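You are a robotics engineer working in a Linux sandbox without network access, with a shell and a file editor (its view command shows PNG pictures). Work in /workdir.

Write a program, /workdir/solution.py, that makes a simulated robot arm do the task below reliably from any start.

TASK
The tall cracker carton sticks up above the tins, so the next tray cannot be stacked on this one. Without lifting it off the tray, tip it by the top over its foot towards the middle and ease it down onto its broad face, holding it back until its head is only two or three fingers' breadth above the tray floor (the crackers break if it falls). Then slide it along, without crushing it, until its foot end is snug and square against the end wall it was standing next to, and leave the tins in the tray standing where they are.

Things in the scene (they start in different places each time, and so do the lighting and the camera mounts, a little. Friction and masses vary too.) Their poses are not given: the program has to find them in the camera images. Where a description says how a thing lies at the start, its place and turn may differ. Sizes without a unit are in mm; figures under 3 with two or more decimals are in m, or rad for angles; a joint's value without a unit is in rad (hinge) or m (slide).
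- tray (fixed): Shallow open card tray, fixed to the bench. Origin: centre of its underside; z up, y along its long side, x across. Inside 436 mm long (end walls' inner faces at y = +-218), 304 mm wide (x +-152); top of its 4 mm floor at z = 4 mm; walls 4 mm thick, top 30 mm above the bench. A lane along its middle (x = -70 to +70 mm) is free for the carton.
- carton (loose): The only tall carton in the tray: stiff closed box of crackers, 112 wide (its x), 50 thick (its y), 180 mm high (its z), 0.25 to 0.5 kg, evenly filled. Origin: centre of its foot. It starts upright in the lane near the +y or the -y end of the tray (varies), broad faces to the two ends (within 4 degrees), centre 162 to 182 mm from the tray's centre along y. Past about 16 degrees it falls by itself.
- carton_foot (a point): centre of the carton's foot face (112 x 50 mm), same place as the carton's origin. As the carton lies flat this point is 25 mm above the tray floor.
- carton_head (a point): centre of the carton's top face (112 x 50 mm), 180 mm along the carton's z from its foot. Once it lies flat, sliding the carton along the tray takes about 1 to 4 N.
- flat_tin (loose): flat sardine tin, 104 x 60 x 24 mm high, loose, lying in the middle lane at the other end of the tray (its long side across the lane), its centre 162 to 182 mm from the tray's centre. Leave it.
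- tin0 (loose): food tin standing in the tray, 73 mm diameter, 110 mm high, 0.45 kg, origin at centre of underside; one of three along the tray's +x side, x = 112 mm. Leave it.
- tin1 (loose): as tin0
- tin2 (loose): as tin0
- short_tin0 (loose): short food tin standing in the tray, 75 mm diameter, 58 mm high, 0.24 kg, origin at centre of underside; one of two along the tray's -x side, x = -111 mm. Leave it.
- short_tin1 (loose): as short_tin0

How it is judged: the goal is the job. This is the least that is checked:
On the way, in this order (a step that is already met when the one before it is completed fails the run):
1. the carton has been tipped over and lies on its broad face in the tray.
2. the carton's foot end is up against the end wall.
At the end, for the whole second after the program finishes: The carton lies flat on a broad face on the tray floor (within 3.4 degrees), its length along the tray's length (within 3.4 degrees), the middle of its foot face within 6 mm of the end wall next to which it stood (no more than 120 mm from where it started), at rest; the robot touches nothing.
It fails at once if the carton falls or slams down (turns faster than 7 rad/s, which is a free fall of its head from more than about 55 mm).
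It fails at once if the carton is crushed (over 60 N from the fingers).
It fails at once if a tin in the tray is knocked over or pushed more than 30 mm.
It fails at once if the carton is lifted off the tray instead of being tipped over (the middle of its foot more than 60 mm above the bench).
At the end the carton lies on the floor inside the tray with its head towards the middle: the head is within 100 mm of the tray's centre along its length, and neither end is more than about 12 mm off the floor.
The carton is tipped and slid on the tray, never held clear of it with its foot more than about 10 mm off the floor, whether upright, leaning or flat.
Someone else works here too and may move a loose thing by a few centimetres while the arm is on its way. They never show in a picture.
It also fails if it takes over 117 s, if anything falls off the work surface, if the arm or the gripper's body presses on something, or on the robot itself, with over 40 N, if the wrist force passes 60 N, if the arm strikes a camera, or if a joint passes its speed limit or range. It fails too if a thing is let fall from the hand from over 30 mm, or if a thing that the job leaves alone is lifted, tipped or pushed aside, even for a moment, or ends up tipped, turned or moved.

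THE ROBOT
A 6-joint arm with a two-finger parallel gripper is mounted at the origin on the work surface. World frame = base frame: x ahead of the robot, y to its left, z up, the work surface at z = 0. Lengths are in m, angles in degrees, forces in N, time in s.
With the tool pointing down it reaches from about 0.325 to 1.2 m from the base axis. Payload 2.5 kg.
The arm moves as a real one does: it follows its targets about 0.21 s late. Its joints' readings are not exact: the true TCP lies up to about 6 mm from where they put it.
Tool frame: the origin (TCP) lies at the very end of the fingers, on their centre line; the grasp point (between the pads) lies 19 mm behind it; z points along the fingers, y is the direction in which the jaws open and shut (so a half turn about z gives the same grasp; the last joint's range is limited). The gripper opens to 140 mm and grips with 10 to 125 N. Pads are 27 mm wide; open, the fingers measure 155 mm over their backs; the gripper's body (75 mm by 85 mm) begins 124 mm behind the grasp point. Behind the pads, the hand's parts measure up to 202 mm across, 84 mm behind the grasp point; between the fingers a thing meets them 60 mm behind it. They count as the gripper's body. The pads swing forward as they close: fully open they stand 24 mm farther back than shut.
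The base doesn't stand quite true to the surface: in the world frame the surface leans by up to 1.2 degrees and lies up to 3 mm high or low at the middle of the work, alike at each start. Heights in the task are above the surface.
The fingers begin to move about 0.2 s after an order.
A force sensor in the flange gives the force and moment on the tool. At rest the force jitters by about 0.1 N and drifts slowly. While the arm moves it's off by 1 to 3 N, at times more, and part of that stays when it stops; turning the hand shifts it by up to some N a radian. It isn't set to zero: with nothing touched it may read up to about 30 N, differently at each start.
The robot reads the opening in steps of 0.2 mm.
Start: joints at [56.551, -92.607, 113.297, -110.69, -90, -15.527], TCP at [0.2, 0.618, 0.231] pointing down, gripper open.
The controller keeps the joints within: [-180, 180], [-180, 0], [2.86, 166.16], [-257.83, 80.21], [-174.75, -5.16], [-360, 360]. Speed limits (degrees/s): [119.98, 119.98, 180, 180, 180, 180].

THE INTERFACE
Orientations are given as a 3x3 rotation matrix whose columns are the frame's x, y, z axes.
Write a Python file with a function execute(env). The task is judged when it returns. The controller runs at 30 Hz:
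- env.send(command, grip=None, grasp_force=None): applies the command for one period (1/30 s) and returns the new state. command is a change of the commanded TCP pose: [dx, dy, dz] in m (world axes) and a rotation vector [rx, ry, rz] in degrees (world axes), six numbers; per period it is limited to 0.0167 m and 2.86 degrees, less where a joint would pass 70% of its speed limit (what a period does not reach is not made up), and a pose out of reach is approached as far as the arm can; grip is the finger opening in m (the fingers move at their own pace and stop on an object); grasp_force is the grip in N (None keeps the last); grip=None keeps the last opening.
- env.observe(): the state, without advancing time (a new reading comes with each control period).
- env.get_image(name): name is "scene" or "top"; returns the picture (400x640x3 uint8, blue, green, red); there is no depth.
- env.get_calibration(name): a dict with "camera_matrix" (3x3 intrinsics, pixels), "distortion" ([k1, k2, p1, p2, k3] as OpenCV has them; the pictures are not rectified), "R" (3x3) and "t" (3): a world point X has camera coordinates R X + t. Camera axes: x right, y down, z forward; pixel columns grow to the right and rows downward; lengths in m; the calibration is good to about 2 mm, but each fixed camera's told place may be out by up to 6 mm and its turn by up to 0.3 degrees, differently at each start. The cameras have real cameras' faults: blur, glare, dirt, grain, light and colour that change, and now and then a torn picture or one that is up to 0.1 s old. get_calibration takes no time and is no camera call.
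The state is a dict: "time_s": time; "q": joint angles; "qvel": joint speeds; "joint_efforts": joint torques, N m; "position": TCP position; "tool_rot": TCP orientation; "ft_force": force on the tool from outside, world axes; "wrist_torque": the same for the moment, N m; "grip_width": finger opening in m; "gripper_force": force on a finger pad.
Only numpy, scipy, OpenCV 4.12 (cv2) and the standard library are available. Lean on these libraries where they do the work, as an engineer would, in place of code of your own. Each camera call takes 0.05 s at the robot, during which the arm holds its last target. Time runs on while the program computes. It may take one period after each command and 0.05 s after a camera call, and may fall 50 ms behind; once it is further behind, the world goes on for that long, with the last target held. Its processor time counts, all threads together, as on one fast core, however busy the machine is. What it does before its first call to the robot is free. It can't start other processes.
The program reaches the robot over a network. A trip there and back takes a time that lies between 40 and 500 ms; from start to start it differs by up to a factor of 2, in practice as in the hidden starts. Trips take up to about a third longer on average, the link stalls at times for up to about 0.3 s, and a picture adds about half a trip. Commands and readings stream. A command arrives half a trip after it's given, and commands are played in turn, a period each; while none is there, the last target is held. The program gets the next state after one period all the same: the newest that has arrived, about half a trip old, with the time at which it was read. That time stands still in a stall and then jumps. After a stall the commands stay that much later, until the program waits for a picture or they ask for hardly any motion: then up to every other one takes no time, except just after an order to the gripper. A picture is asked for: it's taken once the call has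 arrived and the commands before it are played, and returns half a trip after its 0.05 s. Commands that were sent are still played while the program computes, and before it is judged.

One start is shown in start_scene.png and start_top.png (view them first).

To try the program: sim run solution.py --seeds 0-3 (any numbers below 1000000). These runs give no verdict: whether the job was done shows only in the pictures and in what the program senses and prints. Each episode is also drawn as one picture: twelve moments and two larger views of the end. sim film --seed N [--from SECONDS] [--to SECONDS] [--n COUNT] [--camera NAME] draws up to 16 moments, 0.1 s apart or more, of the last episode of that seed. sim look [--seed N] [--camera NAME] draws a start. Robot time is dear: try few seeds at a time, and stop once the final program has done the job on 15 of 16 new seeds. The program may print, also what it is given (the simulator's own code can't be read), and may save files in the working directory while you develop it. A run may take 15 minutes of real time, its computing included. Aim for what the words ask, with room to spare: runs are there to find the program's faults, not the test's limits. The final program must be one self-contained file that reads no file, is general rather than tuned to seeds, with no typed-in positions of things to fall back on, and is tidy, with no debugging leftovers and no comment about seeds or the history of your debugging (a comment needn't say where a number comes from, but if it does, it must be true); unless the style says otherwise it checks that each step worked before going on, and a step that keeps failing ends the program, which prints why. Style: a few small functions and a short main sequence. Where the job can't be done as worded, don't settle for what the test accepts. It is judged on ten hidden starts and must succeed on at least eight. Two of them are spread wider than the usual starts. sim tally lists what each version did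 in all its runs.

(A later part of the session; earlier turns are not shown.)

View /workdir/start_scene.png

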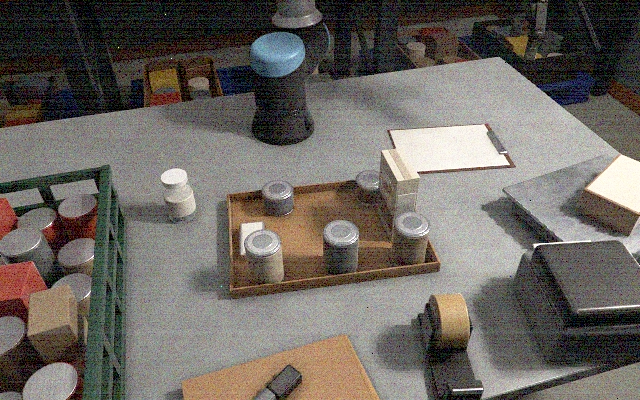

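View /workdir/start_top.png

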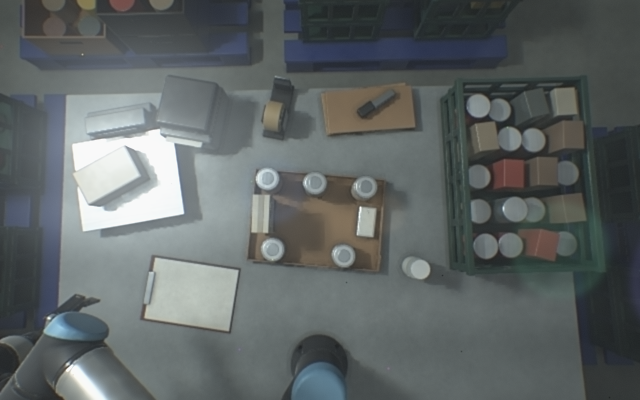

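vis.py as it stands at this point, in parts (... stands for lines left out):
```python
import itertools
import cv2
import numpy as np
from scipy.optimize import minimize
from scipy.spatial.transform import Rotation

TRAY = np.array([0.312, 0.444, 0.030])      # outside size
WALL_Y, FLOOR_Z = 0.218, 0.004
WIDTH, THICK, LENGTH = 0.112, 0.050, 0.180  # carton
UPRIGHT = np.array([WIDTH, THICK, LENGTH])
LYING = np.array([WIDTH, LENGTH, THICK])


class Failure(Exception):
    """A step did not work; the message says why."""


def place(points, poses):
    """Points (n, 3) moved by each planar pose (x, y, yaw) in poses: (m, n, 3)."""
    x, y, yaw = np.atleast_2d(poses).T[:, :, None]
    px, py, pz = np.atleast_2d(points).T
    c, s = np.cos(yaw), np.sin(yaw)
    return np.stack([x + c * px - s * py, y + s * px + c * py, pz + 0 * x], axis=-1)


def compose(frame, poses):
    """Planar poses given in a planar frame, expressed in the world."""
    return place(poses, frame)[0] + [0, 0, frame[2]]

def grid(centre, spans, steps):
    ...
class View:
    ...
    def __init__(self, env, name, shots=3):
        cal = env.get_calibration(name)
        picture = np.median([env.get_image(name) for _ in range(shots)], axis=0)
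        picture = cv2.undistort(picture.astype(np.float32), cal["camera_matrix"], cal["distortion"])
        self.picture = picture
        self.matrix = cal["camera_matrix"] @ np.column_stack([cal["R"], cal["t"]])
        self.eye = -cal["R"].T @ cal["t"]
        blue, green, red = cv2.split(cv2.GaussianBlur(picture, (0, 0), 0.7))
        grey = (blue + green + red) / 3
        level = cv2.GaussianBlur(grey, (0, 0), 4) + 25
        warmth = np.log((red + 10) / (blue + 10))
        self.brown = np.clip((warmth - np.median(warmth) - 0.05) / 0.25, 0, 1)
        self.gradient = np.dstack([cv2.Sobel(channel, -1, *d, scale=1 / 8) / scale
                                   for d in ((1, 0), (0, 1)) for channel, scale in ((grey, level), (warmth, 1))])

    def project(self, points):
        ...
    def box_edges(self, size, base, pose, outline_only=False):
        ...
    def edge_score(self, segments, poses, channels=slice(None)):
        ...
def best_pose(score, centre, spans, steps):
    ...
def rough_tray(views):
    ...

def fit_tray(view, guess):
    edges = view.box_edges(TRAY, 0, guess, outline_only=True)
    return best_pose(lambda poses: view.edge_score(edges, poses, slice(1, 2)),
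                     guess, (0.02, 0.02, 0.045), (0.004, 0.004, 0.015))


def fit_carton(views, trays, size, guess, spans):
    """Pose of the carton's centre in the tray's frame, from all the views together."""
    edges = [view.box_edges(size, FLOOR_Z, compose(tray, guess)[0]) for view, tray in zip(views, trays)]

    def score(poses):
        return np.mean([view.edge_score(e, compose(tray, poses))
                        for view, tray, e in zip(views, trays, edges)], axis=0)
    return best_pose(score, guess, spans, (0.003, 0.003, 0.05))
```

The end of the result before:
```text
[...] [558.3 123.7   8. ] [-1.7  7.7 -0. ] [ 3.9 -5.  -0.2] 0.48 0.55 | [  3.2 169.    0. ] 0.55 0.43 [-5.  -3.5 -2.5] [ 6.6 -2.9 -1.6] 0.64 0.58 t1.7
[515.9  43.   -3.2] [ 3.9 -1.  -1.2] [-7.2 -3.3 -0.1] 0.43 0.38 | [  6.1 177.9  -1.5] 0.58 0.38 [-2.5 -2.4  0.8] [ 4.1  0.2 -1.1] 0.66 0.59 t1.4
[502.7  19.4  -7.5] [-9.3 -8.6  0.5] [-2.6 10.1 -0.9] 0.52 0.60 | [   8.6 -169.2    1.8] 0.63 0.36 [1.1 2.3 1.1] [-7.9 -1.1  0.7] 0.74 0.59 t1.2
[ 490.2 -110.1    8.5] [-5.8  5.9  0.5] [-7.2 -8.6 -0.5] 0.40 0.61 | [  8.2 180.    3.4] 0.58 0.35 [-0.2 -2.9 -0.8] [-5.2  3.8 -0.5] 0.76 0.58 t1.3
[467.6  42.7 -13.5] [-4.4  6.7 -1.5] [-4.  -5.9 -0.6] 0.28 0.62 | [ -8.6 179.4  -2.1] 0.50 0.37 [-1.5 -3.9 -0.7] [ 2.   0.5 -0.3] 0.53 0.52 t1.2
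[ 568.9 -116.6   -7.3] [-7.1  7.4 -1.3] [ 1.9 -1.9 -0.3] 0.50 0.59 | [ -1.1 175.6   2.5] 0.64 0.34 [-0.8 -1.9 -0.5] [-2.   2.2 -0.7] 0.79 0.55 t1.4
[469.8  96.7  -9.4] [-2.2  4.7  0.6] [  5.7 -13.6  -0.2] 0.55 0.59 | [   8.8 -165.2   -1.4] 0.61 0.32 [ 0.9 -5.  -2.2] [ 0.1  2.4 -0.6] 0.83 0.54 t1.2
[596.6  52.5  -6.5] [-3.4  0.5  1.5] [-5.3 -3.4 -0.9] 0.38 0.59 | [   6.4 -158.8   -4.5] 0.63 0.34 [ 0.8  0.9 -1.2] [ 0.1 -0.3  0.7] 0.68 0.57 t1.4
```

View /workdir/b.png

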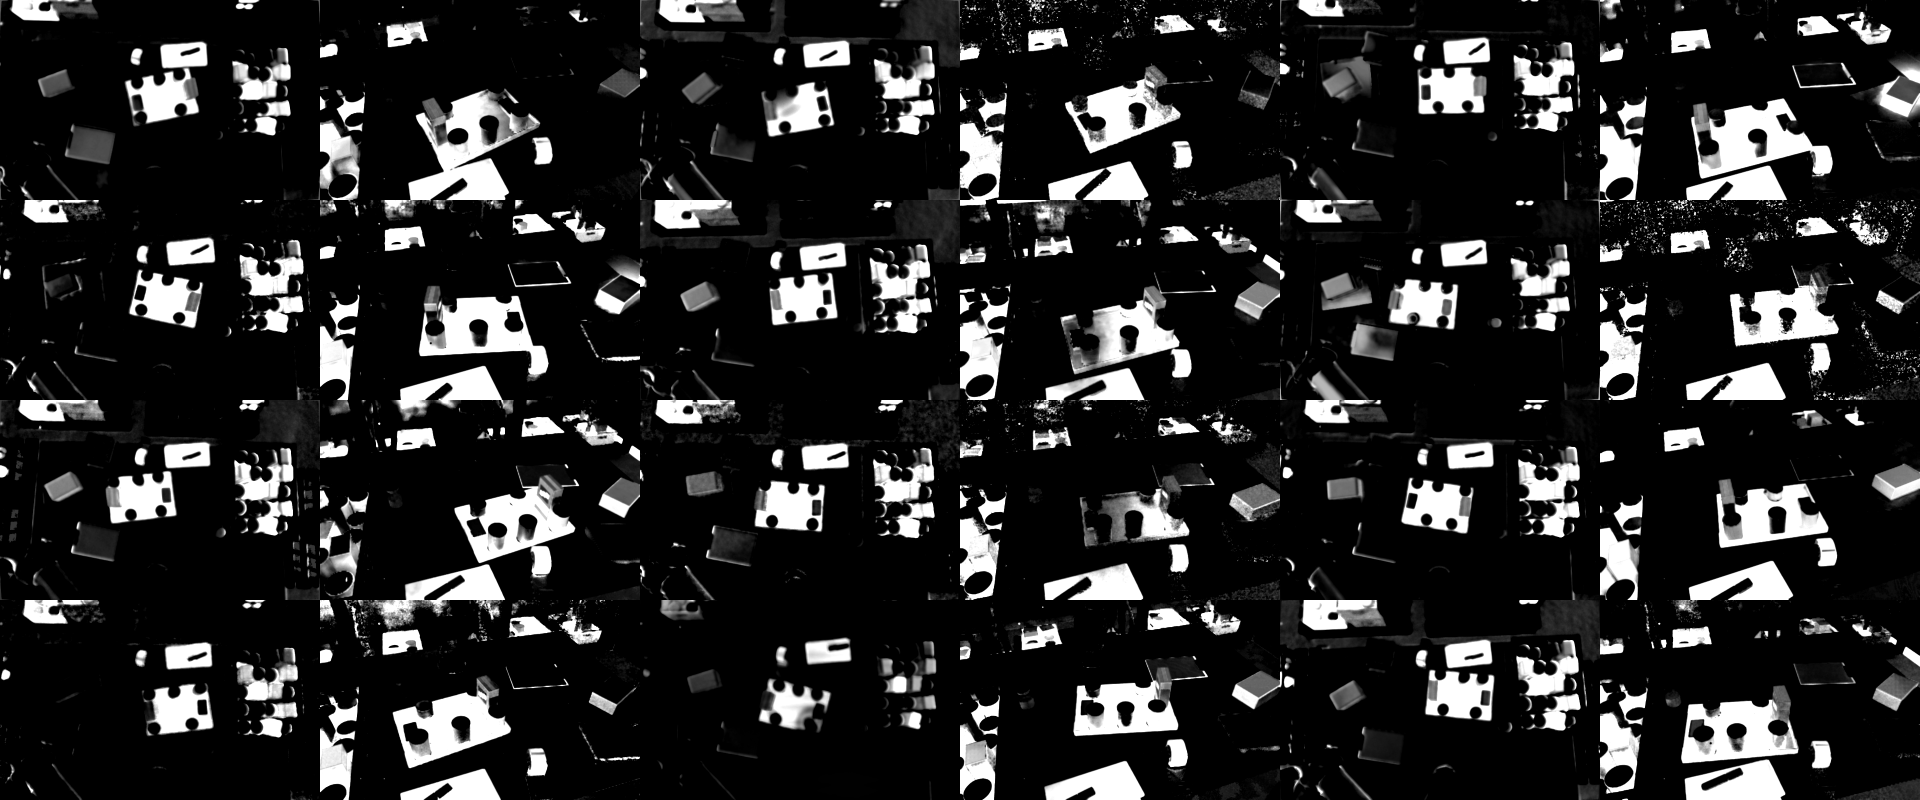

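```bash
cd /workdir; cat > mot.py <<'E'


class Arm:
    """Streams smooth Cartesian motions and keeps track of the commanded pose."""

    def __init__(self, env):
        self.env = env
        self.state = env.observe()
        self.adopt_measured_pose()

    def adopt_measured_pose(self):
        self.pos = np.array(self.state["position"])
        self.rot = Rotation.from_matrix(self.state["tool_rot"])

    def step(self, pos, rot, grip=None):
        turn = (rot * self.rot.inv()).as_rotvec(degrees=True)
        self.state = self.env.send(np.r_[pos - self.pos, turn], grip, GRIP_FORCE)
        self.pos, self.rot = pos, rot

    def hold(self, seconds, grip=None):
        """Stays put; returns the mean wrist force meanwhile."""
        forces = []
        for _ in range(round(seconds * RATE)):
            self.step(self.pos, self.rot, grip)
            grip = None
            forces.append(self.state["ft_force"])
        return np.mean(forces, axis=0)

    def settle(self):
        """Waits until the readings show the arm at rest at its target; tells whether they do."""
        for _ in range(20):
            self.hold(0.1)
            if np.linalg.norm(self.state["position"] - self.pos) < 0.001 and np.abs(self.state["qvel"]).max() < 0.7:
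                return True
        return False

    def follow(self, path, seconds, max_force=np.inf):
        """Plays path(0..1) -> (position, rotation, opening), starting and ending gently."""
        rest = self.state["ft_force"]
        for t in np.linspace(0, 1, int(seconds * RATE) + 2)[1:]:
            self.step(*path(smooth(t)))
            if np.linalg.norm(self.state["ft_force"] - rest) > max_force:
                self.step(np.array(self.state["position"]), self.rot)
                raise Failure("the hand met something in its way")

    def move(self, pos, rot=None, speed=0.25, max_force=np.inf):
        start, start_rot = self.pos, self.rot
        turn = ((start_rot if rot is None else rot) * start_rot.inv()).as_rotvec()
        seconds = max(np.linalg.norm(pos - start) / speed, np.linalg.norm(turn) / 0.7) + 0.3
        self.follow(lambda s: (start + s * (pos - start), Rotation.from_rotvec(s * turn) * start_rot),
                    seconds, max_force)

    def reach(self, pos, rot=None):
        """A move through free space, repeated if the controller cut it short."""
        rot = self.rot if rot is None else rot
        for _ in range(3):
            self.move(pos, rot)
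            if self.settle():
                return
            self.adopt_measured_pose()
        raise Failure("the arm does not reach its target")

    def set_jaws(self, opening):
        """Orders an opening and returns the one at which the fingers come to rest."""
        self.hold(1.0, opening)
        for _ in range(12):
            before = self.state
            self.hold(0.2)
            if self.state["time_s"] > before["time_s"] and abs(self.state["grip_width"] - before["grip_width"]) < 0.0005:
                break
        return self.state["grip_width"]

    def feel(self, direction, distance, speed, force, rest):
        """Creeps until the resistance exceeds `force`. Returns where that was, or None."""
        for _ in range(int(distance / speed * RATE)):
            self.step(self.pos + direction * speed / RATE, self.rot)
            if (rest - self.state["ft_force"]) @ direction > force:
                return np.array(self.state["position"])
        return None


def smooth(t):
    t = np.clip(t, 0, 1)
    return t * t * (3 - 2 * t)


def pad_setback(opening):
    """How far behind the TCP the fingertips stand at this opening."""
    return 0.024 * (opening / FULL_OPEN) ** 2.4


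def hand_down(arm, jaw_axis):
    """The nearer of the two downward orientations with the jaws along jaw_axis."""
    y = jaw_axis * np.sign(jaw_axis @ arm.rot.apply([0, 1, 0]) or 1)
    return Rotation.from_matrix(np.column_stack([np.cross(y, -UP), y, -UP]))


class Tray:
    """The tray's pose as each camera sees it; the robot goes by their mean."""

    def __init__(self, views):
        guess = rough_tray(views)
        fits = [fit_tray(view, guess) for view in views]
        self.seen = {view.name: pose for view, (pose, _) in zip(views, fits)}
        self.pose = np.mean([pose for pose, _ in fits], axis=0)
        self.score = np.mean([score for _, score in fits])
        self.across, self.along = place(np.eye(3)[:2], [0, 0, self.pose[2]])[0]

    def point(self, x, y, z):
        return place([x, y, z], self.pose)[0, 0]


def look(env):
    return [View(env, name) for name in ("top", "scene")]


def survey(env):
    """Finds the tray, and the upright carton at one of its ends."""
    for _ in range(3):
        views = look(env)
        tray = Tray(views)
        carton, score = max((fit_carton(views, tray, UPRIGHT, (0, end * 0.165, 0)) for end in (-1, 1)),
                            key=lambda fit: fit[1])
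        print("tray", tray.pose, tray.score, "carton", carton, score)
        if tray.score > 0.33 and score > 0.42:
            return tray, carton
    raise Failure("cannot find the tray and the carton in the pictures")


def straddle(arm, tray, carton):
    """Brings the open jaws round the carton's top, looking on the way in case it has been moved."""
    rot = hand_down(arm, tray.along)
    for height in (FLOOR_Z + LENGTH + 0.025, GRASP_Z):
        for _ in range(4):
            arm.reach(tray.point(*carton[:2], height), rot)
            seen, score = fit_carton([View(arm.env, "scene")], tray, UPRIGHT, carton)
            print("recheck", seen, score)
            if score < 0.35:
                continue
            if np.linalg.norm((seen - carton)[:2]) < 0.008:
                break
            carton = seen
        else:
            raise Failure("lost sight of the carton on the way to it")
    return carton


def square_up(arm, tray, carton):
    """Pinches the carton, which turns it square, and shuffles it to the middle of the lane."""
    arm.set_jaws(THICK + 0.03)
    arm.follow(lambda s: (arm.pos, arm.rot, THICK + 0.03 - 0.045 * s), 1.5)
    width = arm.set_jaws(THICK - 0.015)
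    print("width", width)
    if abs(width - THICK) > 0.006:
        raise Failure(f"the jaws closed to {width * 1000:.0f} mm, not on the carton")
    station = np.array([0, np.sign(carton[1]) * np.clip(abs(carton[1]), 0.160, 0.185), 0])
    arm.move(tray.point(*station[:2], GRASP_Z), speed=0.015, max_force=25)
    arm.settle()
    arm.set_jaws(THICK + SLACK)
    print("squared", fit_carton([View(arm.env, "scene")], tray, UPRIGHT, station))
    return station


def lay_down(arm, tray, carton):
    """Tips the carton in loose jaws, lowers its head on the front pad and draws the pad from under it."""
    inward = -np.sign(carton[1]) * tray.along
    pivot = tray.point(*carton[:2], FLOOR_Z) + inward * THICK / 2
    upright_hand, axis = arm.rot, np.cross(UP, inward)
    last_tilt = np.arccos((OVERLAP * np.cos(HAND_TILT) + 0.018) / LENGTH)

    def cradle(s):
        tilt = s * last_tilt
        hand_tilt = HAND_TILT * np.tanh(tilt / HAND_TILT)
        lean = Rotation.from_rotvec(axis * hand_tilt)
        askew = tilt - hand_tilt
        opening = THICK / np.cos(askew) + OVERLAP * np.tan(askew) + SLACK + 0.03 * smooth((tilt - 0.35) / 0.9)
        head_edge = pivot + LENGTH * (np.sin(tilt) * inward + np.cos(tilt) * UP)
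        tcp = head_edge - lean.apply(inward * opening / 2 + UP * (OVERLAP + pad_setback(opening)))
        return tcp, lean * upright_hand, opening

    arm.follow(cradle, 8.0, max_force=25)
    arm.settle()
    floor = arm.feel(-UP, 0.028, 0.004, 4.0, arm.hold(0.3))
    print("floor", floor, cradle(1)[0])
    if floor is None:
        raise Failure("the finger did not find the tray floor")
    arm.move(floor + 0.003 * UP, speed=0.05)
    arm.move(arm.pos + inward * (OVERLAP * np.sin(HAND_TILT) + 0.015), speed=0.012)
    arm.move(arm.pos + 0.02 * inward + 0.05 * UP, speed=0.08)
    arm.move(np.r_[arm.pos[:2], TRAVEL_Z], upright_hand)


def find_lying(env, tray, guess):
    for _ in range(2):
        carton, score = fit_carton(look(env), tray, LYING, guess)
        print("lying", carton, score)
        if score > 0.3:
            return carton
    raise Failure("the carton is not to be seen lying flat in the lane")


def wall_gap(carton):
    return WALL_Y - abs(carton[1]) - LENGTH / 2


def push_home(arm, tray, carton):
    """Pushes the head with both fingers side by side until the foot meets the end wall."""
    end = np.sign(carton[1])
    outward = end * tray.along
    touch_y = carton[1] - end * (LENGTH + PAD_WIDTH) / 2
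    start = tray.point(carton[0], touch_y - end * 0.025, PUSH_Z)
    arm.hold(0.1, PUSH_OPENING)
    arm.reach(np.r_[start[:2], TRAVEL_Z], hand_down(arm, tray.across))
    arm.reach(start + 0.06 * UP)
    arm.move(start, speed=0.04, max_force=15)
    arm.settle()
    rest = arm.hold(0.3)
    arm.move(start + outward * (0.025 + wall_gap(carton) - 0.015), speed=0.03, max_force=20)
    arm.settle()
    wall = arm.feel(outward, 0.035, 0.003, 10.0, rest)
    print("wall", wall, (wall - start) @ outward - 0.025 - wall_gap(carton))
    arm.move(arm.pos - 0.015 * outward, speed=0.03)
    arm.move(np.r_[arm.pos[:2], TRAVEL_Z])
    return wall is not None


def execute(env):
    cv2.setNumThreads(1)
    arm = Arm(env)
    park = np.r_[arm.pos[:2], TRAVEL_Z]
    try:
        tray, carton = survey(env)
        arm.move(park)
        arm.move(tray.point(*carton[:2], TRAVEL_Z), hand_down(arm, tray.along))
        carton = straddle(arm, tray, carton)
        carton = square_up(arm, tray, carton)
        lay_down(arm, tray, carton)
        arm.reach(park)
        carton = find_lying(env, tray, carton - [0, np.sign(carton[1]) * (THICK + LENGTH) / 2, 0])
        push_home(arm, tray, carton)
        arm.reach(park)
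        carton = find_lying(env, tray, [carton[0], np.sign(carton[1]) * (WALL_Y - LENGTH / 2), 0])
        print("gap", wall_gap(carton))
    except Failure as failure:
        print("Stopped:", failure)
E
python3 - <<'E'
s=open('vis.py').read()
s=s.replace("LYING = np.array([WIDTH, LENGTH, THICK])\n","""LYING = np.array([WIDTH, LENGTH, THICK])

RATE = 30
UP = np.array([0.0, 0.0, 1.0])
FULL_OPEN, PAD_WIDTH = 0.140, 0.027
GRIP_FORCE = 20
TRAVEL_Z = 0.26
OVERLAP = 0.030
GRASP_Z = FLOOR_Z + LENGTH - OVERLAP - 0.002
SLACK = 0.005
HAND_TILT = np.radians(42)
PUSH_Z, PUSH_OPENING = 0.028, 0.040
""")
s=s.replace("        self.picture = picture\n","        self.picture = picture\n        self.name = name\n")
a=s.index("def fit_carton")
s=s[:a]+'''def fit_carton(views, tray, size, guess):
    """Pose of the carton's centre in the tray's frame, from all the views together, and its score."""
    frames = [tray.seen[view.name] for view in views]
    edges = [view.box_edges(size, FLOOR_Z, compose(frame, guess)[0]) for view, frame in zip(views, frames)]

    def score(poses):
        return np.mean([view.edge_score(segments, compose(frame, poses))
                        for view, frame, segments in zip(views, frames, edges)], axis=0)
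    return best_pose(score, guess, (0.044, 0.044, 0.14), (0.004, 0.004, 0.07))
'''
open('solution.py','w').write(s+open('mot.py').read())
E
cat > wrap.py <<'E'

import pickle as _p, time as _t
_exec=execute
class _Rec:
    def __init__(s,env): s.e=env; s.log=[]; s.img=[]; s.c=np.zeros(3)
    def observe(s): return s.e.observe()
    def get_calibration(s,n): return s.e.get_calibration(n)
    def get_image(s,n):
        im=s.e.get_image(n); s.img.append((n,s.e.observe()['time_s'],im)); return im
    def send(s,c,g=None,f=None):
        st=s.e.send(c,g,f); s.c=s.c+c[:3]; s.log.append((s.c,g,st)); return st
def execute(env):
    np.set_printoptions(precision=4,suppress=True)
    r=_Rec(env); p0=env.observe()['position']
    import builtins
    globals()['print']=lambda *a: builtins.print('%.1f'%env.observe()['time_s'],*a)
    try: _exec(r)
    finally:
        fn='/workdir/data/r_%d.pkl'%(int(_t.time()*1000)%100000000); print(fn)
        _p.dump(dict(log=r.log,img=r.img,p0=p0,cal={n:env.get_calibration(n) for n in('top','scene')}),open(fn,'wb'))
E
cat solution.py wrap.py > dev.py; sim run dev.py --seeds 0 --film
```

```text
seed 0: ran (79.09 s, 1.97 s of it while the program computed)
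  peaks (forces smoothed over 0.04 s; joint_speed as a share of its limit): {'wrist_N': 45.8, 'joint_speed': 0.49}
  printed:
    4.5 tray [0.4764 0.0071 0.1923] 0.47615304589271545 carton [ 0.0082  0.1706 -0.0245] 0.5403258204460144
    10.6 recheck [ 0.0074  0.171  -0.0521] 0.5419286489486694
    14.0 recheck [ 0.0058  0.172  -0.0364] 0.526122510433197
    17.9 width 0.049352
    22.7 squared (array([-0.0005,  0.171 , -0.0219]), np.float64(0.48788854479789734))
    35.5 floor [0.4676 0.0525 0.0347] [0.4676 0.0526 0.0471]
    49.2 lying [-0.0012  0.0578 -0.0027] 0.6488751173019409
    67.8 wall [0.4708 0.0315 0.0283] 0.0004600010614079775
    77.5 lying [-0.0018  0.1274 -0.0132] 0.5787993669509888
    77.5 gap 0.0006278175657993823
    77.5 /workdir/data/r_20405101.pkl
seed 0 drawn, picture: /workdir/pics/film_15_0.png
1 run
```

View /workdir/pics/film_15_0.png

```bash
cd /workdir; cat > lg.py <<'E'
import pickle,sys,numpy as np
np.set_printoptions(precision=1,suppress=True,linewidth=200)
d=pickle.load(open(sys.argv[1],'rb'));a,b,k=float(sys.argv[2]),float(sys.argv[3]),int(sys.argv[4])
f0=d['log'][0][2]['ft_force']
for c,g,s in d['log'][::k]:
    if a<=s['time_s']<=b: print('%.2f'%s['time_s'],(c+d['p0'])*1e3,s['position']*1e3,'F',s['ft_force']-f0,'w %.1f gf %.1f'%(s['grip_width']*1e3,s['gripper_force']),g and round(g*1e3,1))
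E
python3 lg.py data/r_20405101.pkl 14 34 10;echo; python3 lg.py data/r_20405101.pkl 34.5 37 2; python3 lg.py data/r_20405101.pkl 37 41 10; echo; python3 lg.py data/r_20405101.pkl 57 67 15;python3 lg.py data/r_20405101.pkl 67 69.3 2; sim film --seed 0 --from 22 --to 41 --n 12 --camera scene
```

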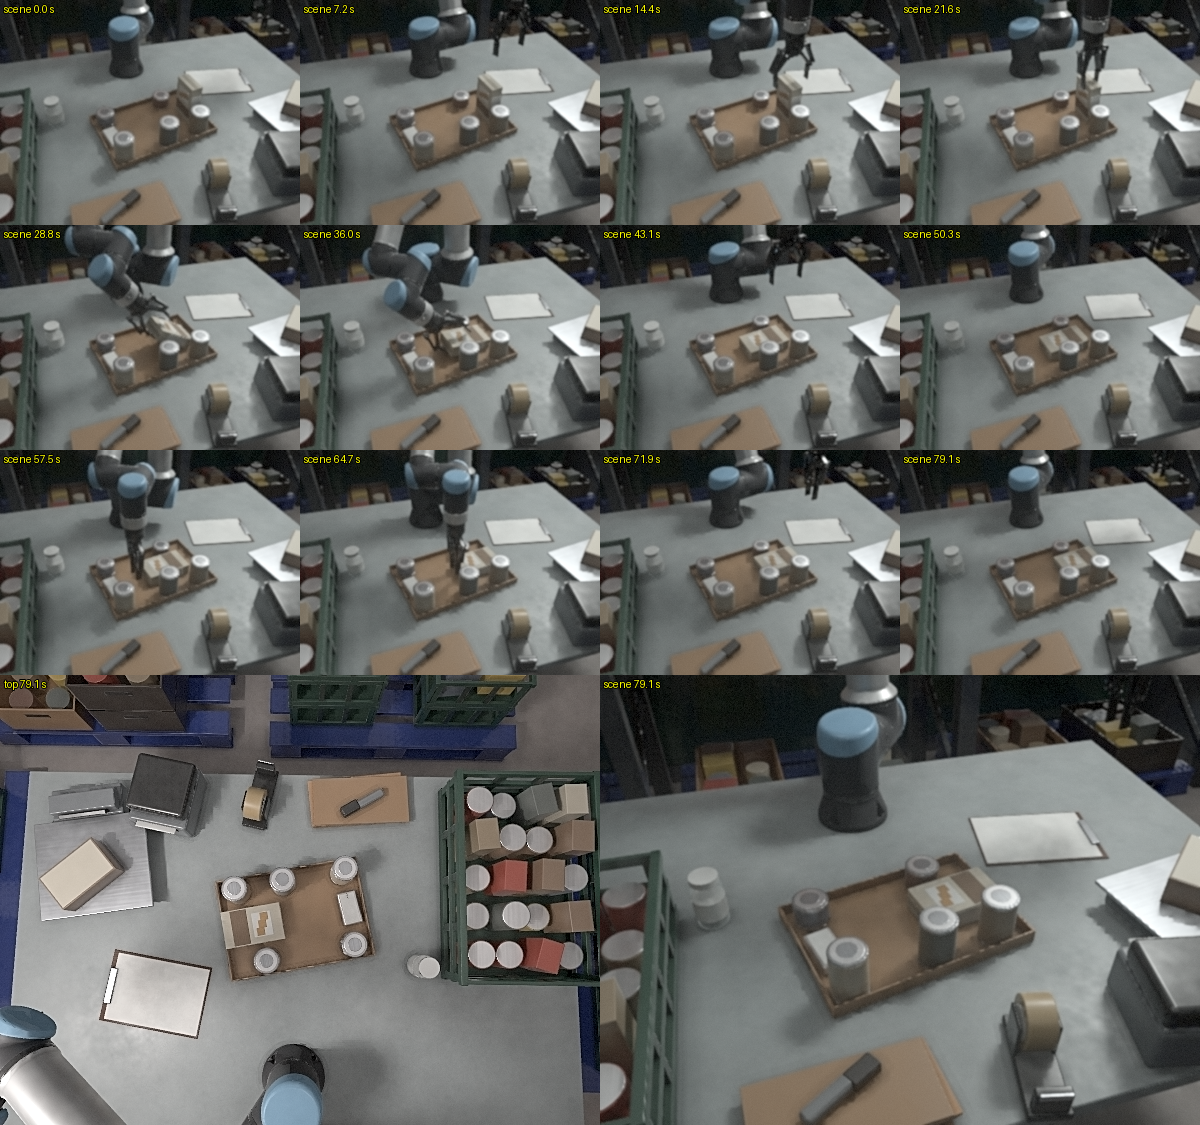

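```text
14.14 [451.9 176.1 152. ] [451.9 176.1 152. ] F [ 5.7 -4.7 -0.5] w 140.1 gf 0.0 None
14.45 [451.9 176.1 152. ] [451.9 176.1 152. ] F [ 5.4 -4.8 -0.1] w 140.1 gf 0.0 None
14.81 [451.9 176.1 152. ] [451.9 176.1 152. ] F [ 5.9 -4.5 -0.5] w 82.3 gf 0.0 None
15.12 [451.9 176.1 152. ] [451.9 176.1 152. ] F [ 5.5 -4.6 -0.3] w 80.1 gf 0.0 None
15.47 [451.9 176.1 152. ] [451.9 176.1 152. ] F [ 5.7 -4.8 -0.4] w 80.1 gf 0.0 76.4
15.80 [451.9 176.1 152. ] [451.9 176.1 152. ] F [ 5.5 -4.7 -0.5] w 79.9 gf 0.0 64.7
16.14 [451.9 176.1 152. ] [451.9 176.1 152. ] F [ 5.7 -4.5 -0.3] w 73.7 gf 0.0 50.3
16.40 [451.9 176.1 152. ] [451.9 176.1 152. ] F [ 5.3 -4.7 -0.4] w 63.7 gf 0.0 38.6
16.80 [451.9 176.1 152. ] [452.1 176.  152.2] F [ 4.9 -5.9  2.4] w 49.4 gf 19.6 None
17.12 [451.9 176.1 152. ] [452.1 176.  152.2] F [ 5.1 -6.1  1.9] w 49.4 gf 19.6 None
17.48 [451.9 176.1 152. ] [452.1 176.  152.2] F [ 4.9 -5.6  2. ] w 49.4 gf 19.6 None
17.78 [451.9 176.1 152. ] [452.  176.  152.2] F [ 5.  -6.1  1.9] w 49.4 gf 19.6 None
18.12 [450.8 175.9 152. ] [452.1 176.  152.2] F [ 5.1 -5.8  2. ] w 49.4 gf 19.6 None
18.46 [446.5 175.  152. ] [452.  176.  152.2] F [ 5.2 -5.9  1.8] w 49.4 gf 19.6 None
18.81 [443.8 174.5 152. ] [450.2 175.5 152.6] F [ 9.3 -5.5  3.4] w 49.4 gf 19.7 None
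19.12 [443.8 174.5 152. ] [446.5 174.8 152.6] F [ 9.6 -5.6  4.2] w 49.4 gf 20.6 None
19.45 [443.8 174.5 152. ] [444.5 174.5 152.5] F [ 7.9 -4.9  2.5] w 49.4 gf 20.6 None
19.78 [443.8 174.5 152. ] [444.4 174.5 152.5] F [ 8.8 -4.5  2.8] w 49.4 gf 20.6 None
20.14 [443.8 174.5 152. ] [443.8 174.5 152. ] F [ 5.3 -4.   0. ] w 55.1 gf 0.0 None
20.44 [443.8 174.5 152. ] [443.8 174.5 152. ] F [ 5.7 -3.6 -0.1] w 55.1 gf 0.0 None
22.94 [443.4 176.6 151.5] [443.8 174.5 152. ] F [ 5.7 -3.5 -0. ] w 55.1 gf 0.0 55.0
23.27 [443.8 174.5 151.9] [443.7 175.5 151.8] F [ 5.  -4.6  0.6] w 55.1 gf 0.4 55.0
23.59 [444.6 170.6 152.5] [443.6 176.1 151.7] F [ 6.2 -5.6  0.5] w 55.1 gf 0.4 55.0
23.93 [445.6 165.2 153.2] [444.  173.7 152. ] F [ 5.5 -4.  -0.6] w 55.1 gf 0.0 55.0
24.06 [447.  158.2 153.7] [444.2 172.4 152.2] F [ 5.2 -4.6 -1.3] w 55.1 gf 0.0 55.0
24.60 [448.6 150.  153.9] [445.5 166.  153.1] F [ 4.7 -2.7  0.8] w 55.1 gf 0.3 55.1
24.93 [450.4 140.6 153.4] [446.5 160.7 153.6] F [ 5.  -3.1  0.3] w 55.1 gf 0.3 55.3
25.23 [452.4 130.4 152. ] [447.8 153.8 153.8] F [ 5.2 -5.   0.6] w 55.1 gf 0.2 55.6
25.61 [454.5 119.6 149.6] [449.8 143.7 153.5] F [ 5.6 -4.2  0.2] w 55.3 gf 0.1 56.2
25.93 [456.6 109.1 146.1] [451.6 134.3 152.5] F [ 5.  -4.5  0.8] w 55.6 gf 0.0 58.2
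26.27 [458.5  99.1 141.4] [453.8 123.1 150.4] F [ 4.7 -5.2 -0.5] w 55.8 gf 0.5 61.6
26.60 [460.3  89.9 135.6] [455.8 112.7 147.3] F [ 4.4 -5.2  0.3] w 57.3 gf 0.2 66.2
26.91 [461.9  81.6 128.7] [457.7 103.2 143.4] F [ 5.  -4.3  0.2] w 60.0 gf 0.3 71.7
27.27 [463.3  74.4 120.8] [459.7  93.  137.6] F [ 5.6 -5.3 -0. ] w 64.5 gf 0.5 77.9
27.59 [464.5  68.3 112.1] [461.4  84.5 131.3] F [ 4.7 -3.9  1. ] w 69.7 gf 0.3 84.3
27.94 [465.5  63.4 102.9] [462.9  76.5 123.4] F [ 4.3 -6.2  0.4] w 75.9 gf 0.6 90.7
28.27 [466.2  59.5  93.4] [464.2  70.1 115. ] F [ 4.3 -6.1  0.6] w 82.3 gf 0.7 96.8
28.42 [466.8  56.7  84. ] [464.7  67.7 111.2] F [ 4.5 -6.   1.1] w 84.8 gf 0.8 102.3
28.94 [467.2  54.7  74.9] [466.1  60.6  96.5] F [ 5.8 -6.2  1.1] w 95.0 gf 0.9 107.1
29.27 [467.4  53.4  66.6] [466.6  57.5  87.2] F [ 5.7 -5.5 -0.7] w 100.4 gf 0.9 111.1
29.61 [467.6  52.6  59.4] [467.1  55.3  78. ] F [ 5.3 -5.  -1.6] w 105.6 gf 0.9 114.4
29.93 [467.6  52.4  53.6] [467.3  53.8  69.6] F [ 5.1 -4.9 -0.1] w 109.9 gf 0.8 117.2
30.15 [467.6  52.4  49.5] [467.5  53.1  64.5] F [ 5.2 -5.5 -0. ] w 112.1 gf 0.9 119.2
30.59 [467.6  52.6  47.4] [467.6  52.4  55.8] F [ 5.6 -5.4 -0.5] w 116.1 gf 1.0 120.3
30.93 [467.6  52.6  47.1] [467.6  52.4  51. ] F [ 4.9 -6.   0.1] w 118.5 gf 1.0 None
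31.23 [467.6  52.6  47.1] [467.6  52.5  48.3] F [ 5.8 -5.8 -0.8] w 119.8 gf 1.0 None
31.61 [467.6  52.6  47.1] [467.6  52.5  47.1] F [ 5.5 -5.3 -0.7] w 120.5 gf 1.0 None
31.82 [467.6  52.6  46. ] [467.6  52.5  47.1] F [ 5.6 -5.6 -0.5] w 120.5 gf 1.0 None
32.27 [467.6  52.6  44.7] [467.6  52.5  47. ] F [ 5.3 -5.6 -0.8] w 120.5 gf 1.0 None
32.58 [467.6  52.6  43.4] [467.6  52.5  46.3] F [ 5.5 -6.  -0.8] w 120.5 gf 1.0 None
32.92 [467.6  52.6  42. ] [467.6  52.5  44.9] F [ 4.4 -6.  -0.1] w 120.5 gf 1.0 None
33.26 [467.6  52.6  40.7] [467.6  52.5  43.6] F [ 5.4 -5.6 -0.3] w 120.5 gf 1.0 None
33.60 [467.6  52.6  39.4] [467.6  52.5  42.2] F [ 5.7 -5.7 -1. ] w 120.5 gf 1.0 None
33.92 [467.6  52.6  38. ] [467.6  52.5  40.9] F [ 5.  -6.1 -0.1] w 120.5 gf 1.0 None

34.51 [467.6  52.6  35.6] [467.6  52.5  38.6] F [ 5.5 -6.2 -0.2] w 120.5 gf 1.0 None
34.58 [467.6  52.6  35.4] [467.6  52.5  38.3] F [ 5.6 -6.  -0.5] w 120.5 gf 1.0 None
34.65 [467.6  52.6  35.1] [467.6  52.5  38. ] F [ 5.7 -5.6  0.1] w 120.5 gf 1.0 None
34.73 [467.6  52.6  34.8] [467.6  52.5  37.7] F [ 5.5 -5.6 -0. ] w 120.5 gf 1.0 None
34.81 [467.6  52.6  34.6] [467.6  52.5  37.4] F [ 5.9 -5.6 -0.1] w 120.5 gf 1.0 None
34.87 [467.6  52.6  34.3] [467.6  52.5  37.1] F [ 5.5 -5.5 -0.4] w 120.5 gf 1.0 None
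34.93 [467.6  52.6  34. ] [467.6  52.5  36.9] F [ 5.8 -5.5 -0.8] w 120.5 gf 1.0 None
34.97 [467.6  52.6  33.8] [467.6  52.5  36.7] F [ 5.9 -5.7 -0.8] w 120.5 gf 1.0 None
35.02 [467.6  52.6  33.5] [467.6  52.5  36.5] F [ 5.8 -5.3 -1. ] w 120.5 gf 1.0 None
35.12 [467.6  52.6  33.2] [467.6  52.5  36.1] F [ 5.9 -5.6 -1.3] w 120.5 gf 1.0 None
35.21 [467.6  52.6  33. ] [467.6  52.5  35.8] F [ 5.3 -5.3 -1.1] w 120.5 gf 1.0 None
35.26 [467.6  52.6  32.7] [467.6  52.5  35.6] F [ 5.4 -6.  -0.9] w 120.5 gf 1.0 None
35.33 [467.6  52.6  32.4] [467.6  52.5  35.3] F [ 5.  -5.6 -0.9] w 120.5 gf 1.0 None
35.37 [467.6  52.6  32.2] [467.6  52.5  35.1] F [ 5.6 -5.6 -0.7] w 120.5 gf 1.0 None
35.42 [467.6  52.6  31.9] [467.6  52.5  34.9] F [ 5.3 -6.5  0.2] w 120.5 gf 1.7 None
35.52 [467.6  52.6  31.9] [467.6  52.5  34.6] F [ 3.5 -6.8  6.2] w 120.5 gf 4.5 None
35.59 [467.6  52.6  32.6] [467.7  52.4  34.4] F [ 2.  -7.2 10.1] w 120.5 gf 6.5 None
35.67 [467.6  52.5  33.7] [467.8  52.4  34.2] F [ 0.8 -7.4 15.1] w 120.5 gf 9.0 None
35.72 [467.6  52.5  35.1] [467.8  52.3  34.1] F [-0.6 -7.4 17.9] w 120.5 gf 10.4 None
35.81 [467.6  52.5  36.3] [467.9  52.3  33.8] F [-2.6 -7.6 24.2] w 120.5 gf 13.4 None
35.88 [467.6  52.5  37.3] [467.9  52.2  33.7] F [-4.7 -8.5 28.5] w 120.5 gf 15.6 None
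35.93 [467.6  52.5  37.7] [467.9  52.2  33.5] F [-6.1 -8.6 32.9] w 120.5 gf 17.6 None
36.01 [467.6  52.4  37.7] [468.   52.1  33.3] F [-7.6 -8.8 38.8] w 120.5 gf 20.2 None
36.05 [467.7  52.3  37.7] [468.   52.1  33.2] F [-8.2 -9.5 41.7] w 120.5 gf 21.7 None
36.14 [467.7  52.1  37.7] [468.1  52.1  33.1] F [-9.6 -9.1 45.5] w 120.5 gf 23.7 None
36.21 [467.8  51.8  37.7] [468.   52.1  33.2] F [-8.4 -8.7 41.4] w 120.5 gf 21.6 None
36.27 [467.8  51.4  37.7] [467.9  52.2  33.5] F [-6.1 -7.  32.3] w 120.5 gf 17.2 None
36.33 [467.9  51.   37.7] [467.8  52.3  34. ] F [-1.4 -5.3 17.5] w 120.5 gf 10.1 None
36.40 [468.   50.5  37.7] [467.7  52.4  34.7] F [ 3.1 -4.4  2.7] w 120.5 gf 2.9 None
36.48 [468.1  50.   37.7] [467.6  52.5  35.6] F [ 5.5 -4.2 -1.3] w 120.5 gf 0.7 None
36.53 [468.2  49.4  37.7] [467.6  52.5  36.3] F [ 5.8 -4.6 -1.2] w 120.5 gf 0.7 None
36.60 [468.4  48.7  37.7] [467.6  52.4  36.9] F [ 5.1 -4.2 -0.9] w 120.5 gf 0.7 None
36.66 [468.5  48.   37.7] [467.6  52.3  37.2] F [ 4.5 -4.5 -1.2] w 120.5 gf 0.7 None
36.71 [468.7  47.2  37.7] [467.6  52.1  37.3] F [ 4.4 -4.4 -1.2] w 120.5 gf 0.7 None
36.77 [468.8  46.4  37.7] [467.7  51.8  37.4] F [ 4.6 -4.8 -1.3] w 120.5 gf 0.7 None
36.85 [469.   45.5  37.7] [467.8  51.4  37.5] F [ 4.9 -4.5 -0.5] w 120.5 gf 0.7 None
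36.93 [469.2  44.6  37.7] [467.9  50.9  37.6] F [ 5.4 -3.7 -1.5] w 120.5 gf 0.7 None
36.98 [469.3  43.7  37.7] [467.9  50.6  37.6] F [ 5.2 -4.3 -0.9] w 120.5 gf 0.7 None
37.27 [470.1  39.7  37.7] [468.4  47.9  37.6] F [ 5.4 -5.4 -0.8] w 120.5 gf 0.7 None
37.61 [471.1  34.5  37.7] [469.3  43.5  37.6] F [ 5.1 -5.3 -1.7] w 120.5 gf 0.7 None
37.93 [472.2  29.2  37.7] [470.2  38.7  37.6] F [ 4.7 -4.3 -1.3] w 120.5 gf 0.8 None
38.25 [473.1  24.6  37.7] [471.2  33.7  37.6] F [ 5.6 -5.6 -1.3] w 120.5 gf 0.8 None
38.61 [473.8  20.8  37.7] [472.4  28.2  37.7] F [ 4.6 -4.1  0.3] w 120.5 gf 0.0 None
38.91 [474.2  18.6  37.7] [473.2  24.1  37.7] F [ 5.6 -4.3  0.4] w 120.5 gf 0.0 None
39.27 [474.4  17.5  39.1] [473.9  20.3  37.7] F [ 4.8 -4.   0.6] w 120.5 gf 0.0 None
39.57 [475.9  10.2  57.7] [474.3  18.5  37.7] F [ 5.  -3.5  0.5] w 120.5 gf 0.0 None
39.93 [477.6   1.1  80.8] [474.7  15.7  43.8] F [ 5.4 -4.1  0.6] w 120.5 gf 0.0 None
40.24 [478.2  -1.6  90.6] [476.2   8.5  61.9] F [ 4.9 -5.   1. ] w 120.5 gf 0.0 None
40.60 [478.2  -1.6 132.3] [477.9   0.1  83.2] F [ 5.5 -3.3  0.4] w 120.5 gf 0.0 None
40.94 [478.2  -1.6 196.8] [478.1  -1.6  98.8] F [ 4.4 -5.  -0.4] w 120.5 gf 0.0 None

57.02 [488.8 -62.5  30. ] [488.8 -62.6  53.5] F [-4.3  0.5  0.9] w 39.9 gf 0.0 None
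57.52 [488.8 -62.5  28. ] [488.8 -62.5  33.6] F [-3.9 -0.4  0.7] w 39.9 gf 0.0 None
58.03 [488.8 -62.5  28. ] [488.8 -62.5  28.1] F [-3.6  0.5 -0.2] w 39.9 gf 0.0 None
58.53 [488.3 -60.3  28. ] [488.8 -62.5  28. ] F [-4.1  0.4 -0.1] w 39.9 gf 0.0 None
59.02 [486.1 -48.7  28. ] [488.5 -61.1  28. ] F [-4.2 -0.2  0.3] w 39.9 gf 0.0 None
59.54 [482.6 -31.   28. ] [486.5 -51.1  28. ] F [-4.4 -0.7  0. ] w 39.9 gf 0.0 None
60.01 [478.8 -11.5  28. ] [483.7 -36.3  28. ] F [-2.9 -1.7 -1.3] w 39.9 gf 0.6 None
60.54 [475.5   5.4  28. ] [479.6 -15.7  28. ] F [-3.5 -2.1 -0.8] w 39.9 gf 0.7 None
61.02 [473.6  15.2  28. ] [476.3   1.2  28. ] F [-2.9 -2.3 -1.7] w 39.9 gf 0.7 None
61.49 [473.4  16.2  28. ] [474.   12.8  28. ] F [-4.2 -1.5 -1.2] w 39.9 gf 0.7 None
62.02 [473.3  16.8  28. ] [473.4  16.1  28. ] F [-3.3 -1.1 -1.9] w 39.9 gf 0.7 None
62.49 [473.   18.3  28. ] [473.3  16.4  28. ] F [-3.6 -1.2 -1.5] w 39.9 gf 0.7 None
63.02 [472.7  19.7  28. ] [473.  18.  28.] F [-4.1 -1.4 -1.5] w 39.9 gf 0.7 None
63.52 [472.5  21.2  28. ] [472.8  19.4  28. ] F [-3.8 -1.8 -1. ] w 39.9 gf 0.7 None
64.03 [472.2  22.7  28. ] [472.5  20.9  28. ] F [-3.6 -1.7 -1.5] w 39.9 gf 0.7 None
64.53 [471.9  24.2  28. ] [472.2  22.3  28. ] F [-3.9 -1.6 -0.7] w 39.9 gf 0.7 None
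65.03 [471.6  25.6  28. ] [471.9  23.8  28. ] F [-3.8 -1.8 -1.4] w 39.9 gf 0.7 None
65.54 [471.3  27.1  28. ] [471.6  25.3  28. ] F [-3.5 -1.4 -1.2] w 39.9 gf 0.7 None
66.04 [471.   28.6  28. ] [471.3  26.6  28. ] F [-3.  -2.2 -1.2] w 39.9 gf 0.7 None
66.53 [470.7  30.1  28. ] [471.   28.3  28. ] F [-3.2 -2.1 -1.4] w 39.9 gf 0.7 None
67.06 [470.4  31.6  28. ] [470.7  29.8  28. ] F [-3.  -1.8 -2. ] w 39.9 gf 0.7 None
67.12 [470.4  31.8  28. ] [470.7  30.   28. ] F [-3.1 -1.5 -1.7] w 39.9 gf 0.7 None
67.21 [470.4  32.   28. ] [470.6  30.3  28. ] F [-2.9 -1.5 -1.5] w 39.9 gf 0.7 None
67.28 [470.3  32.2  28. ] [470.6  30.5  28. ] F [-3.4 -1.6 -1.1] w 39.9 gf 0.7 None
67.33 [470.3  32.4  28. ] [470.6  30.7  28. ] F [-3.7 -1.7 -1.2] w 39.9 gf 0.7 None
67.37 [470.2  32.6  28. ] [470.5  30.8  28. ] F [-3.3 -1.9 -1.1] w 39.9 gf 0.7 None
67.47 [470.2  32.8  28. ] [470.5  31.   28. ] F [-2.9 -2.5 -0.7] w 39.9 gf 1.2 None
67.53 [470.2  33.   28. ] [470.5  31.1  28. ] F [-2.6 -3.5 -1.2] w 39.9 gf 1.7 None
67.60 [470.1  33.2  28. ] [470.6  31.2  28.1] F [-2.6 -4.9 -0.9] w 39.9 gf 2.4 None
67.64 [470.1  33.4  28. ] [470.6  31.2  28.1] F [-2.2 -5.8 -1. ] w 39.9 gf 2.8 None
67.73 [470.   33.6  28. ] [470.7  31.3  28.3] F [-1.4 -7.6 -1.1] w 39.9 gf 3.7 None
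67.78 [470.   33.8  28. ] [470.8  31.4  28.3] F [-1.  -9.  -0.7] w 39.9 gf 4.3 None
67.86 [470.   33.8  28. ] [470.8  31.5  28.4] F [ -1.  -10.   -0.5] w 39.9 gf 5.2 None
67.92 [470.1  33.3  28. ] [470.8  31.5  28.4] F [ -1.2 -12.8  -0.3] w 39.9 gf 6.1 None
67.99 [470.3  32.2  28. ] [470.9  31.6  28.5] F [ -1.3 -14.3  -0.1] w 39.9 gf 7.0 None
68.07 [470.6  30.9  28. ] [470.9  31.7  28.6] F [ -1.7 -16.3  -0. ] w 39.9 gf 8.0 None
68.13 [470.9  29.2  28. ] [470.9  31.7  28.6] F [ -1.7 -18.2   0. ] w 39.9 gf 8.9 None
68.21 [471.2  27.4  28. ] [470.9  31.8  28.7] F [ -1.6 -20.3   0.4] w 39.9 gf 9.9 None
68.28 [471.6  25.6  28. ] [470.9  31.8  28.7] F [ -1.8 -21.7   0.3] w 39.9 gf 10.7 None
68.33 [471.9  23.8  28. ] [470.9  31.8  28.7] F [ -1.9 -23.1   0.4] w 39.9 gf 11.2 None
68.41 [472.3  22.2  28. ] [470.9  31.7  28.7] F [ -1.6 -21.4   0.1] w 39.9 gf 10.3 None
68.47 [472.5  20.8  28. ] [470.9  31.6  28.7] F [ -1.9 -16.6  -0.3] w 39.9 gf 8.2 None
68.51 [472.7  19.8  28. ] [470.9  31.5  28.6] F [ -2.  -12.3  -0.8] w 39.9 gf 5.9 None
68.60 [472.8  19.2  28. ] [470.8  31.   28.2] F [-4.2 -0.3  0.1] w 39.9 gf 0.0 None
68.67 [472.9  19.2  28.5] [470.8  29.8  28. ] F [-4.1 -0.6  0.1] w 39.9 gf 0.0 None
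68.74 [472.9  19.2  32.3] [471.1  28.3  28. ] F [-3.4  0.8  0. ] w 39.9 gf 0.0 None
68.80 [472.9  19.2  39.6] [471.4  26.9  28. ] F [-4.2  0.8 -0.5] w 39.9 gf 0.0 None
68.86 [472.9  19.2  49.8] [471.6  25.5  28. ] F [-4.8  0.8 -0.1] w 39.9 gf 0.0 None
68.92 [472.9  19.2  62.5] [471.9  24.2  28. ] F [-4.4  0.2  0.3] w 39.9 gf 0.0 None
69.01 [472.9  19.2  77.3] [472.3  22.2  28. ] F [-4.   0.3 -0.1] w 39.9 gf 0.0 None
69.07 [472.9  19.2  93.8] [472.5  21.2  28. ] F [-3.7 -0.1 -0.1] w 39.9 gf 0.0 None
69.12 [472.9  19.2 111.5] [472.6  20.5  28. ] F [-4.1  0.2 -0.2] w 39.9 gf 0.0 None
69.20 [472.9  19.2 129.9] [472.6  19.8  28.5] F [-4.1 -0.6 -1.1] w 39.9 gf 0.0 None
69.27 [472.9  19.2 148.7] [472.6  19.6  30.5] F [-4.7  0.4 -0.3] w 39.9 gf 0.0 None
picture: /workdir/pics/part_1_0.png
```

View /workdir/pics/part_1_0.png

```bash
cd /workdir; sed -i 's/arm.feel(-UP, 0.028, 0.004, 4.0/arm.feel(-UP, 0.024, 0.002, 3.0/' solution.py; cat solution.py wrap.py > dev.py; sim run dev.py --seeds 1-6
```

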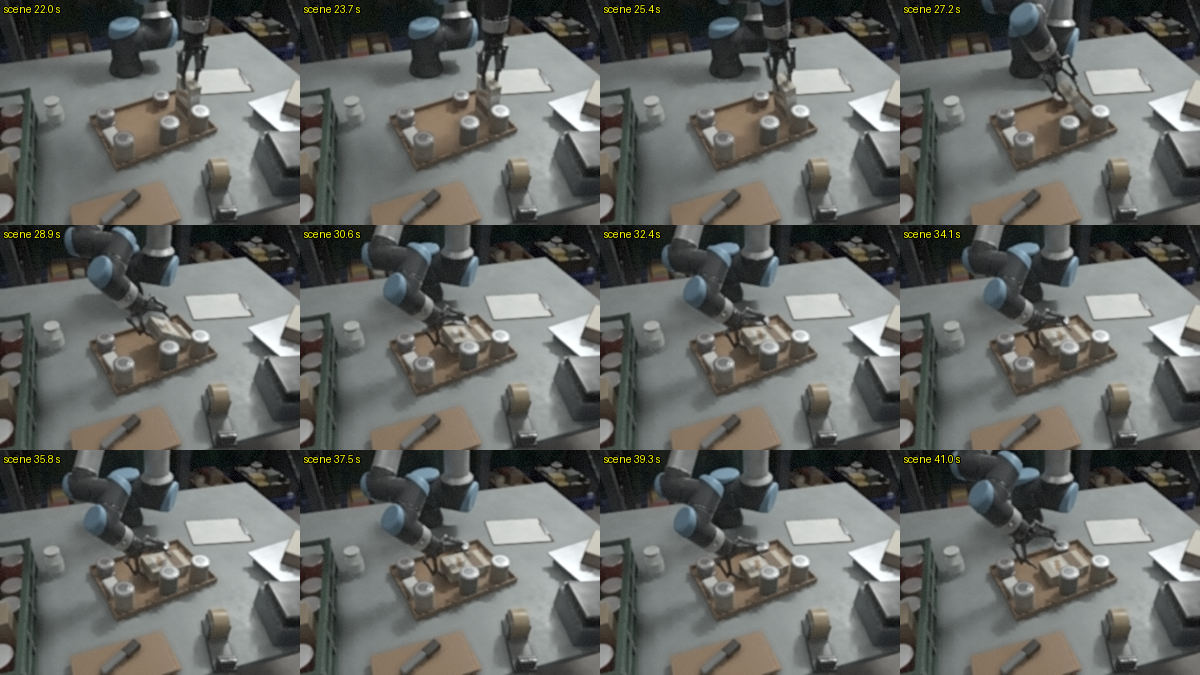

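```text
seed 1: ran (80.29 s, 1.88 s of it while the program computed)
  peaks (forces smoothed over 0.04 s; joint_speed as a share of its limit): {'wrist_N': 21.45, 'joint_speed': 0.37}
  printed:
    4.9 tray [ 0.5658 -0.038   0.2226] 0.435515359044075 carton [ 0.0007 -0.1809 -0.0211] 0.6420745849609375
    13.0 recheck [ 0.0029 -0.1812 -0.0043] 0.5848538279533386
    16.6 recheck [ 0.0032 -0.1817 -0.0243] 0.5774385929107666
    20.5 width 0.049352
    24.4 squared (array([ 0.0039, -0.1773, -0.1258]), np.float64(0.5511136651039124))
    41.0 floor [ 0.5782 -0.0931  0.0328] [ 0.5783 -0.0932  0.0471]
    55.4 lying [ 0.0004 -0.0687 -0.0248] 0.5924926996231079
    68.2 wall [ 0.5685 -0.0467  0.0282] -0.015341517463978376
    78.7 lying [ 0.0038 -0.1141 -0.0003] 0.6676510572433472
    78.7 gap 0.013879257377975435
    78.7 /workdir/data/r_20547928.pkl
seed 2: ran (82.68 s, 1.82 s of it while the program computed)
  peaks (forces smoothed over 0.04 s; joint_speed as a share of its limit): {'wrist_N': 30.52, 'joint_speed': 0.47}
  printed:
    4.6 tray [ 0.5337 -0.0255 -0.2072] 0.5763151943683624 carton [-0.001  -0.1654 -0.0683] 0.5911457538604736
    12.2 recheck [-0.0045 -0.1663 -0.0697] 0.5653144121170044
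    15.6 recheck [-0.0036 -0.1658 -0.0638] 0.5586260557174683
    19.6 width 0.050344
    23.4 squared (array([-0.004 , -0.1662, -0.0663]), np.float64(0.550180196762085))
    40.2 floor [ 0.5252 -0.0657  0.0329] [ 0.5252 -0.0658  0.0471]
    54.1 lying [ 0.0031 -0.052  -0.0344] 0.6740615367889404
    71.0 wall [ 0.5331 -0.0463  0.0285] -0.004075284477995544
    81.1 lying [ 0.0064 -0.1246 -0.0141] 0.7095859050750732
    81.1 gap 0.003379968294548674
    81.1 /workdir/data/r_20551540.pkl
seed 3: ran (79.81 s, 1.91 s of it while the program computed)
  peaks (forces smoothed over 0.04 s; joint_speed as a share of its limit): {'wrist_N': 17.37, 'joint_speed': 0.39}
  printed:
    4.1 tray [ 0.5789 -0.0894  0.038 ] 0.535574659705162 carton [ 0.0085 -0.1757 -0.0516] 0.6202152371406555
    12.0 recheck [ 0.0068 -0.1759 -0.0359] 0.5892903804779053
    15.0 recheck [ 0.0069 -0.1767 -0.0391] 0.6100913882255554
    19.0 width 0.050096
    24.9 squared (array([ 0.0045, -0.1787, -0.0053]), np.float64(0.6218619346618652))
    41.0 floor [ 0.5807 -0.1406  0.0332] [ 0.5808 -0.1408  0.0471]
    54.7 lying [ 0.0064 -0.0652 -0.0274] 0.6423495411872864
    68.5 wall [ 0.5862 -0.1022  0.0283] -0.011385014181346513
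    78.3 lying [ 0.0084 -0.1221 -0.014 ] 0.6916273832321167
    78.3 gap 0.005931514367286991
    78.3 /workdir/data/r_20548685.pkl
seed 4: ran (78.1 s, 1.8 s of it while the program computed)
  peaks (forces smoothed over 0.04 s; joint_speed as a share of its limit): {'wrist_N': 20.22, 'joint_speed': 0.37}
  printed:
    3.8 tray [ 0.5571 -0.0419  0.0849] 0.4913555383682251 carton [-0.0016  0.1703  0.0416] 0.5964057445526123
    9.9 recheck [0.0001 0.1705 0.0338] 0.6449654698371887
    12.8 recheck [-0.0001  0.1709  0.0314] 0.6521733999252319
    16.7 width 0.049848
    20.3 squared (array([0.0014, 0.1701, 0.0217]), np.float64(0.5859639644622803))
    35.6 floor [0.5532 0.0038 0.0349] [0.5532 0.0039 0.0471]
    48.7 lying [-0.0021  0.0574  0.0188] 0.6838142275810242
    67.4 wall [ 0.553  -0.0155  0.0283] 0.0022202920178772956
    76.5 lying [0.0003 0.1285 0.0078] 0.5900012850761414
    76.5 gap -0.00047549183116865623
    76.5 /workdir/data/r_20546602.pkl
seed 5: ran (86.83 s, 1.43 s of it while the program computed)
  peaks (forces smoothed over 0.04 s; joint_speed as a share of its limit): {'wrist_N': 31.19, 'joint_speed': 0.49}
  printed:
    4.5 tray [ 0.5041  0.0866 -0.1115] 0.49866053462028503 carton [-0.0067  0.1732 -0.0754] 0.6207410097122192
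    10.9 recheck [-0.0051  0.1725 -0.0665] 0.5656554102897644
    14.6 recheck [-0.0037  0.1723 -0.077 ] 0.5581067800521851
    18.5 width 0.050096
    24.6 squared (array([-0.0028,  0.1709, -0.0451]), np.float64(0.5366690158843994))
    40.8 floor [0.5095 0.1352 0.0337] [0.5095 0.1352 0.0471]
    54.8 lying [-0.0103  0.0597 -0.0038] 0.7058019042015076
    75.3 wall [0.4974 0.1178 0.0281] 0.005771339069430392
    85.3 lying [-0.0107  0.1318 -0.0107] 0.641979455947876
    85.3 gap -0.0038078364285154542
    85.3 /workdir/data/r_20655572.pkl
seed 6: ran (83.53 s, 1.53 s of it while the program computed)
  peaks (forces smoothed over 0.04 s; joint_speed as a share of its limit): {'wrist_N': 28.38, 'joint_speed': 0.48}
  printed:
    4.0 tray [ 0.5121  0.0405 -0.0616] 0.408071905374527 carton [ 0.0057  0.1787 -0.0226] 0.59283447265625
    10.2 recheck [ 0.008   0.1787 -0.0297] 0.5601683259010315
    13.5 recheck [ 0.0078  0.1787 -0.0302] 0.5649433135986328
    17.5 width 0.049352
    23.2 squared (array([ 0.0075,  0.1794, -0.0128]), np.float64(0.5445250868797302))
    39.0 floor [0.5155 0.0948 0.0342] [0.5155 0.0949 0.0471]
    52.6 lying [ 0.0032  0.0644 -0.011 ] 0.6334416270256042
    72.5 wall [0.5171 0.0705 0.0279] 0.00576329695552244
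    82.0 lying [0.0035 0.131  0.026 ] 0.621303379535675
    82.0 gap -0.0030008850072550386
    82.0 /workdir/data/r_20651441.pkl
seed 1 drawn, picture: /workdir/pics/film_21_1.png
seed 2 drawn, picture: /workdir/pics/film_21_2.png
seed 3 drawn, picture: /workdir/pics/film_21_3.png
seed 4 drawn, picture: /workdir/pics/film_21_4.png
seed 5 drawn, picture: /workdir/pics/film_21_5.png
seed 6 drawn, picture: /workdir/pics/film_21_6.png
6 run
```

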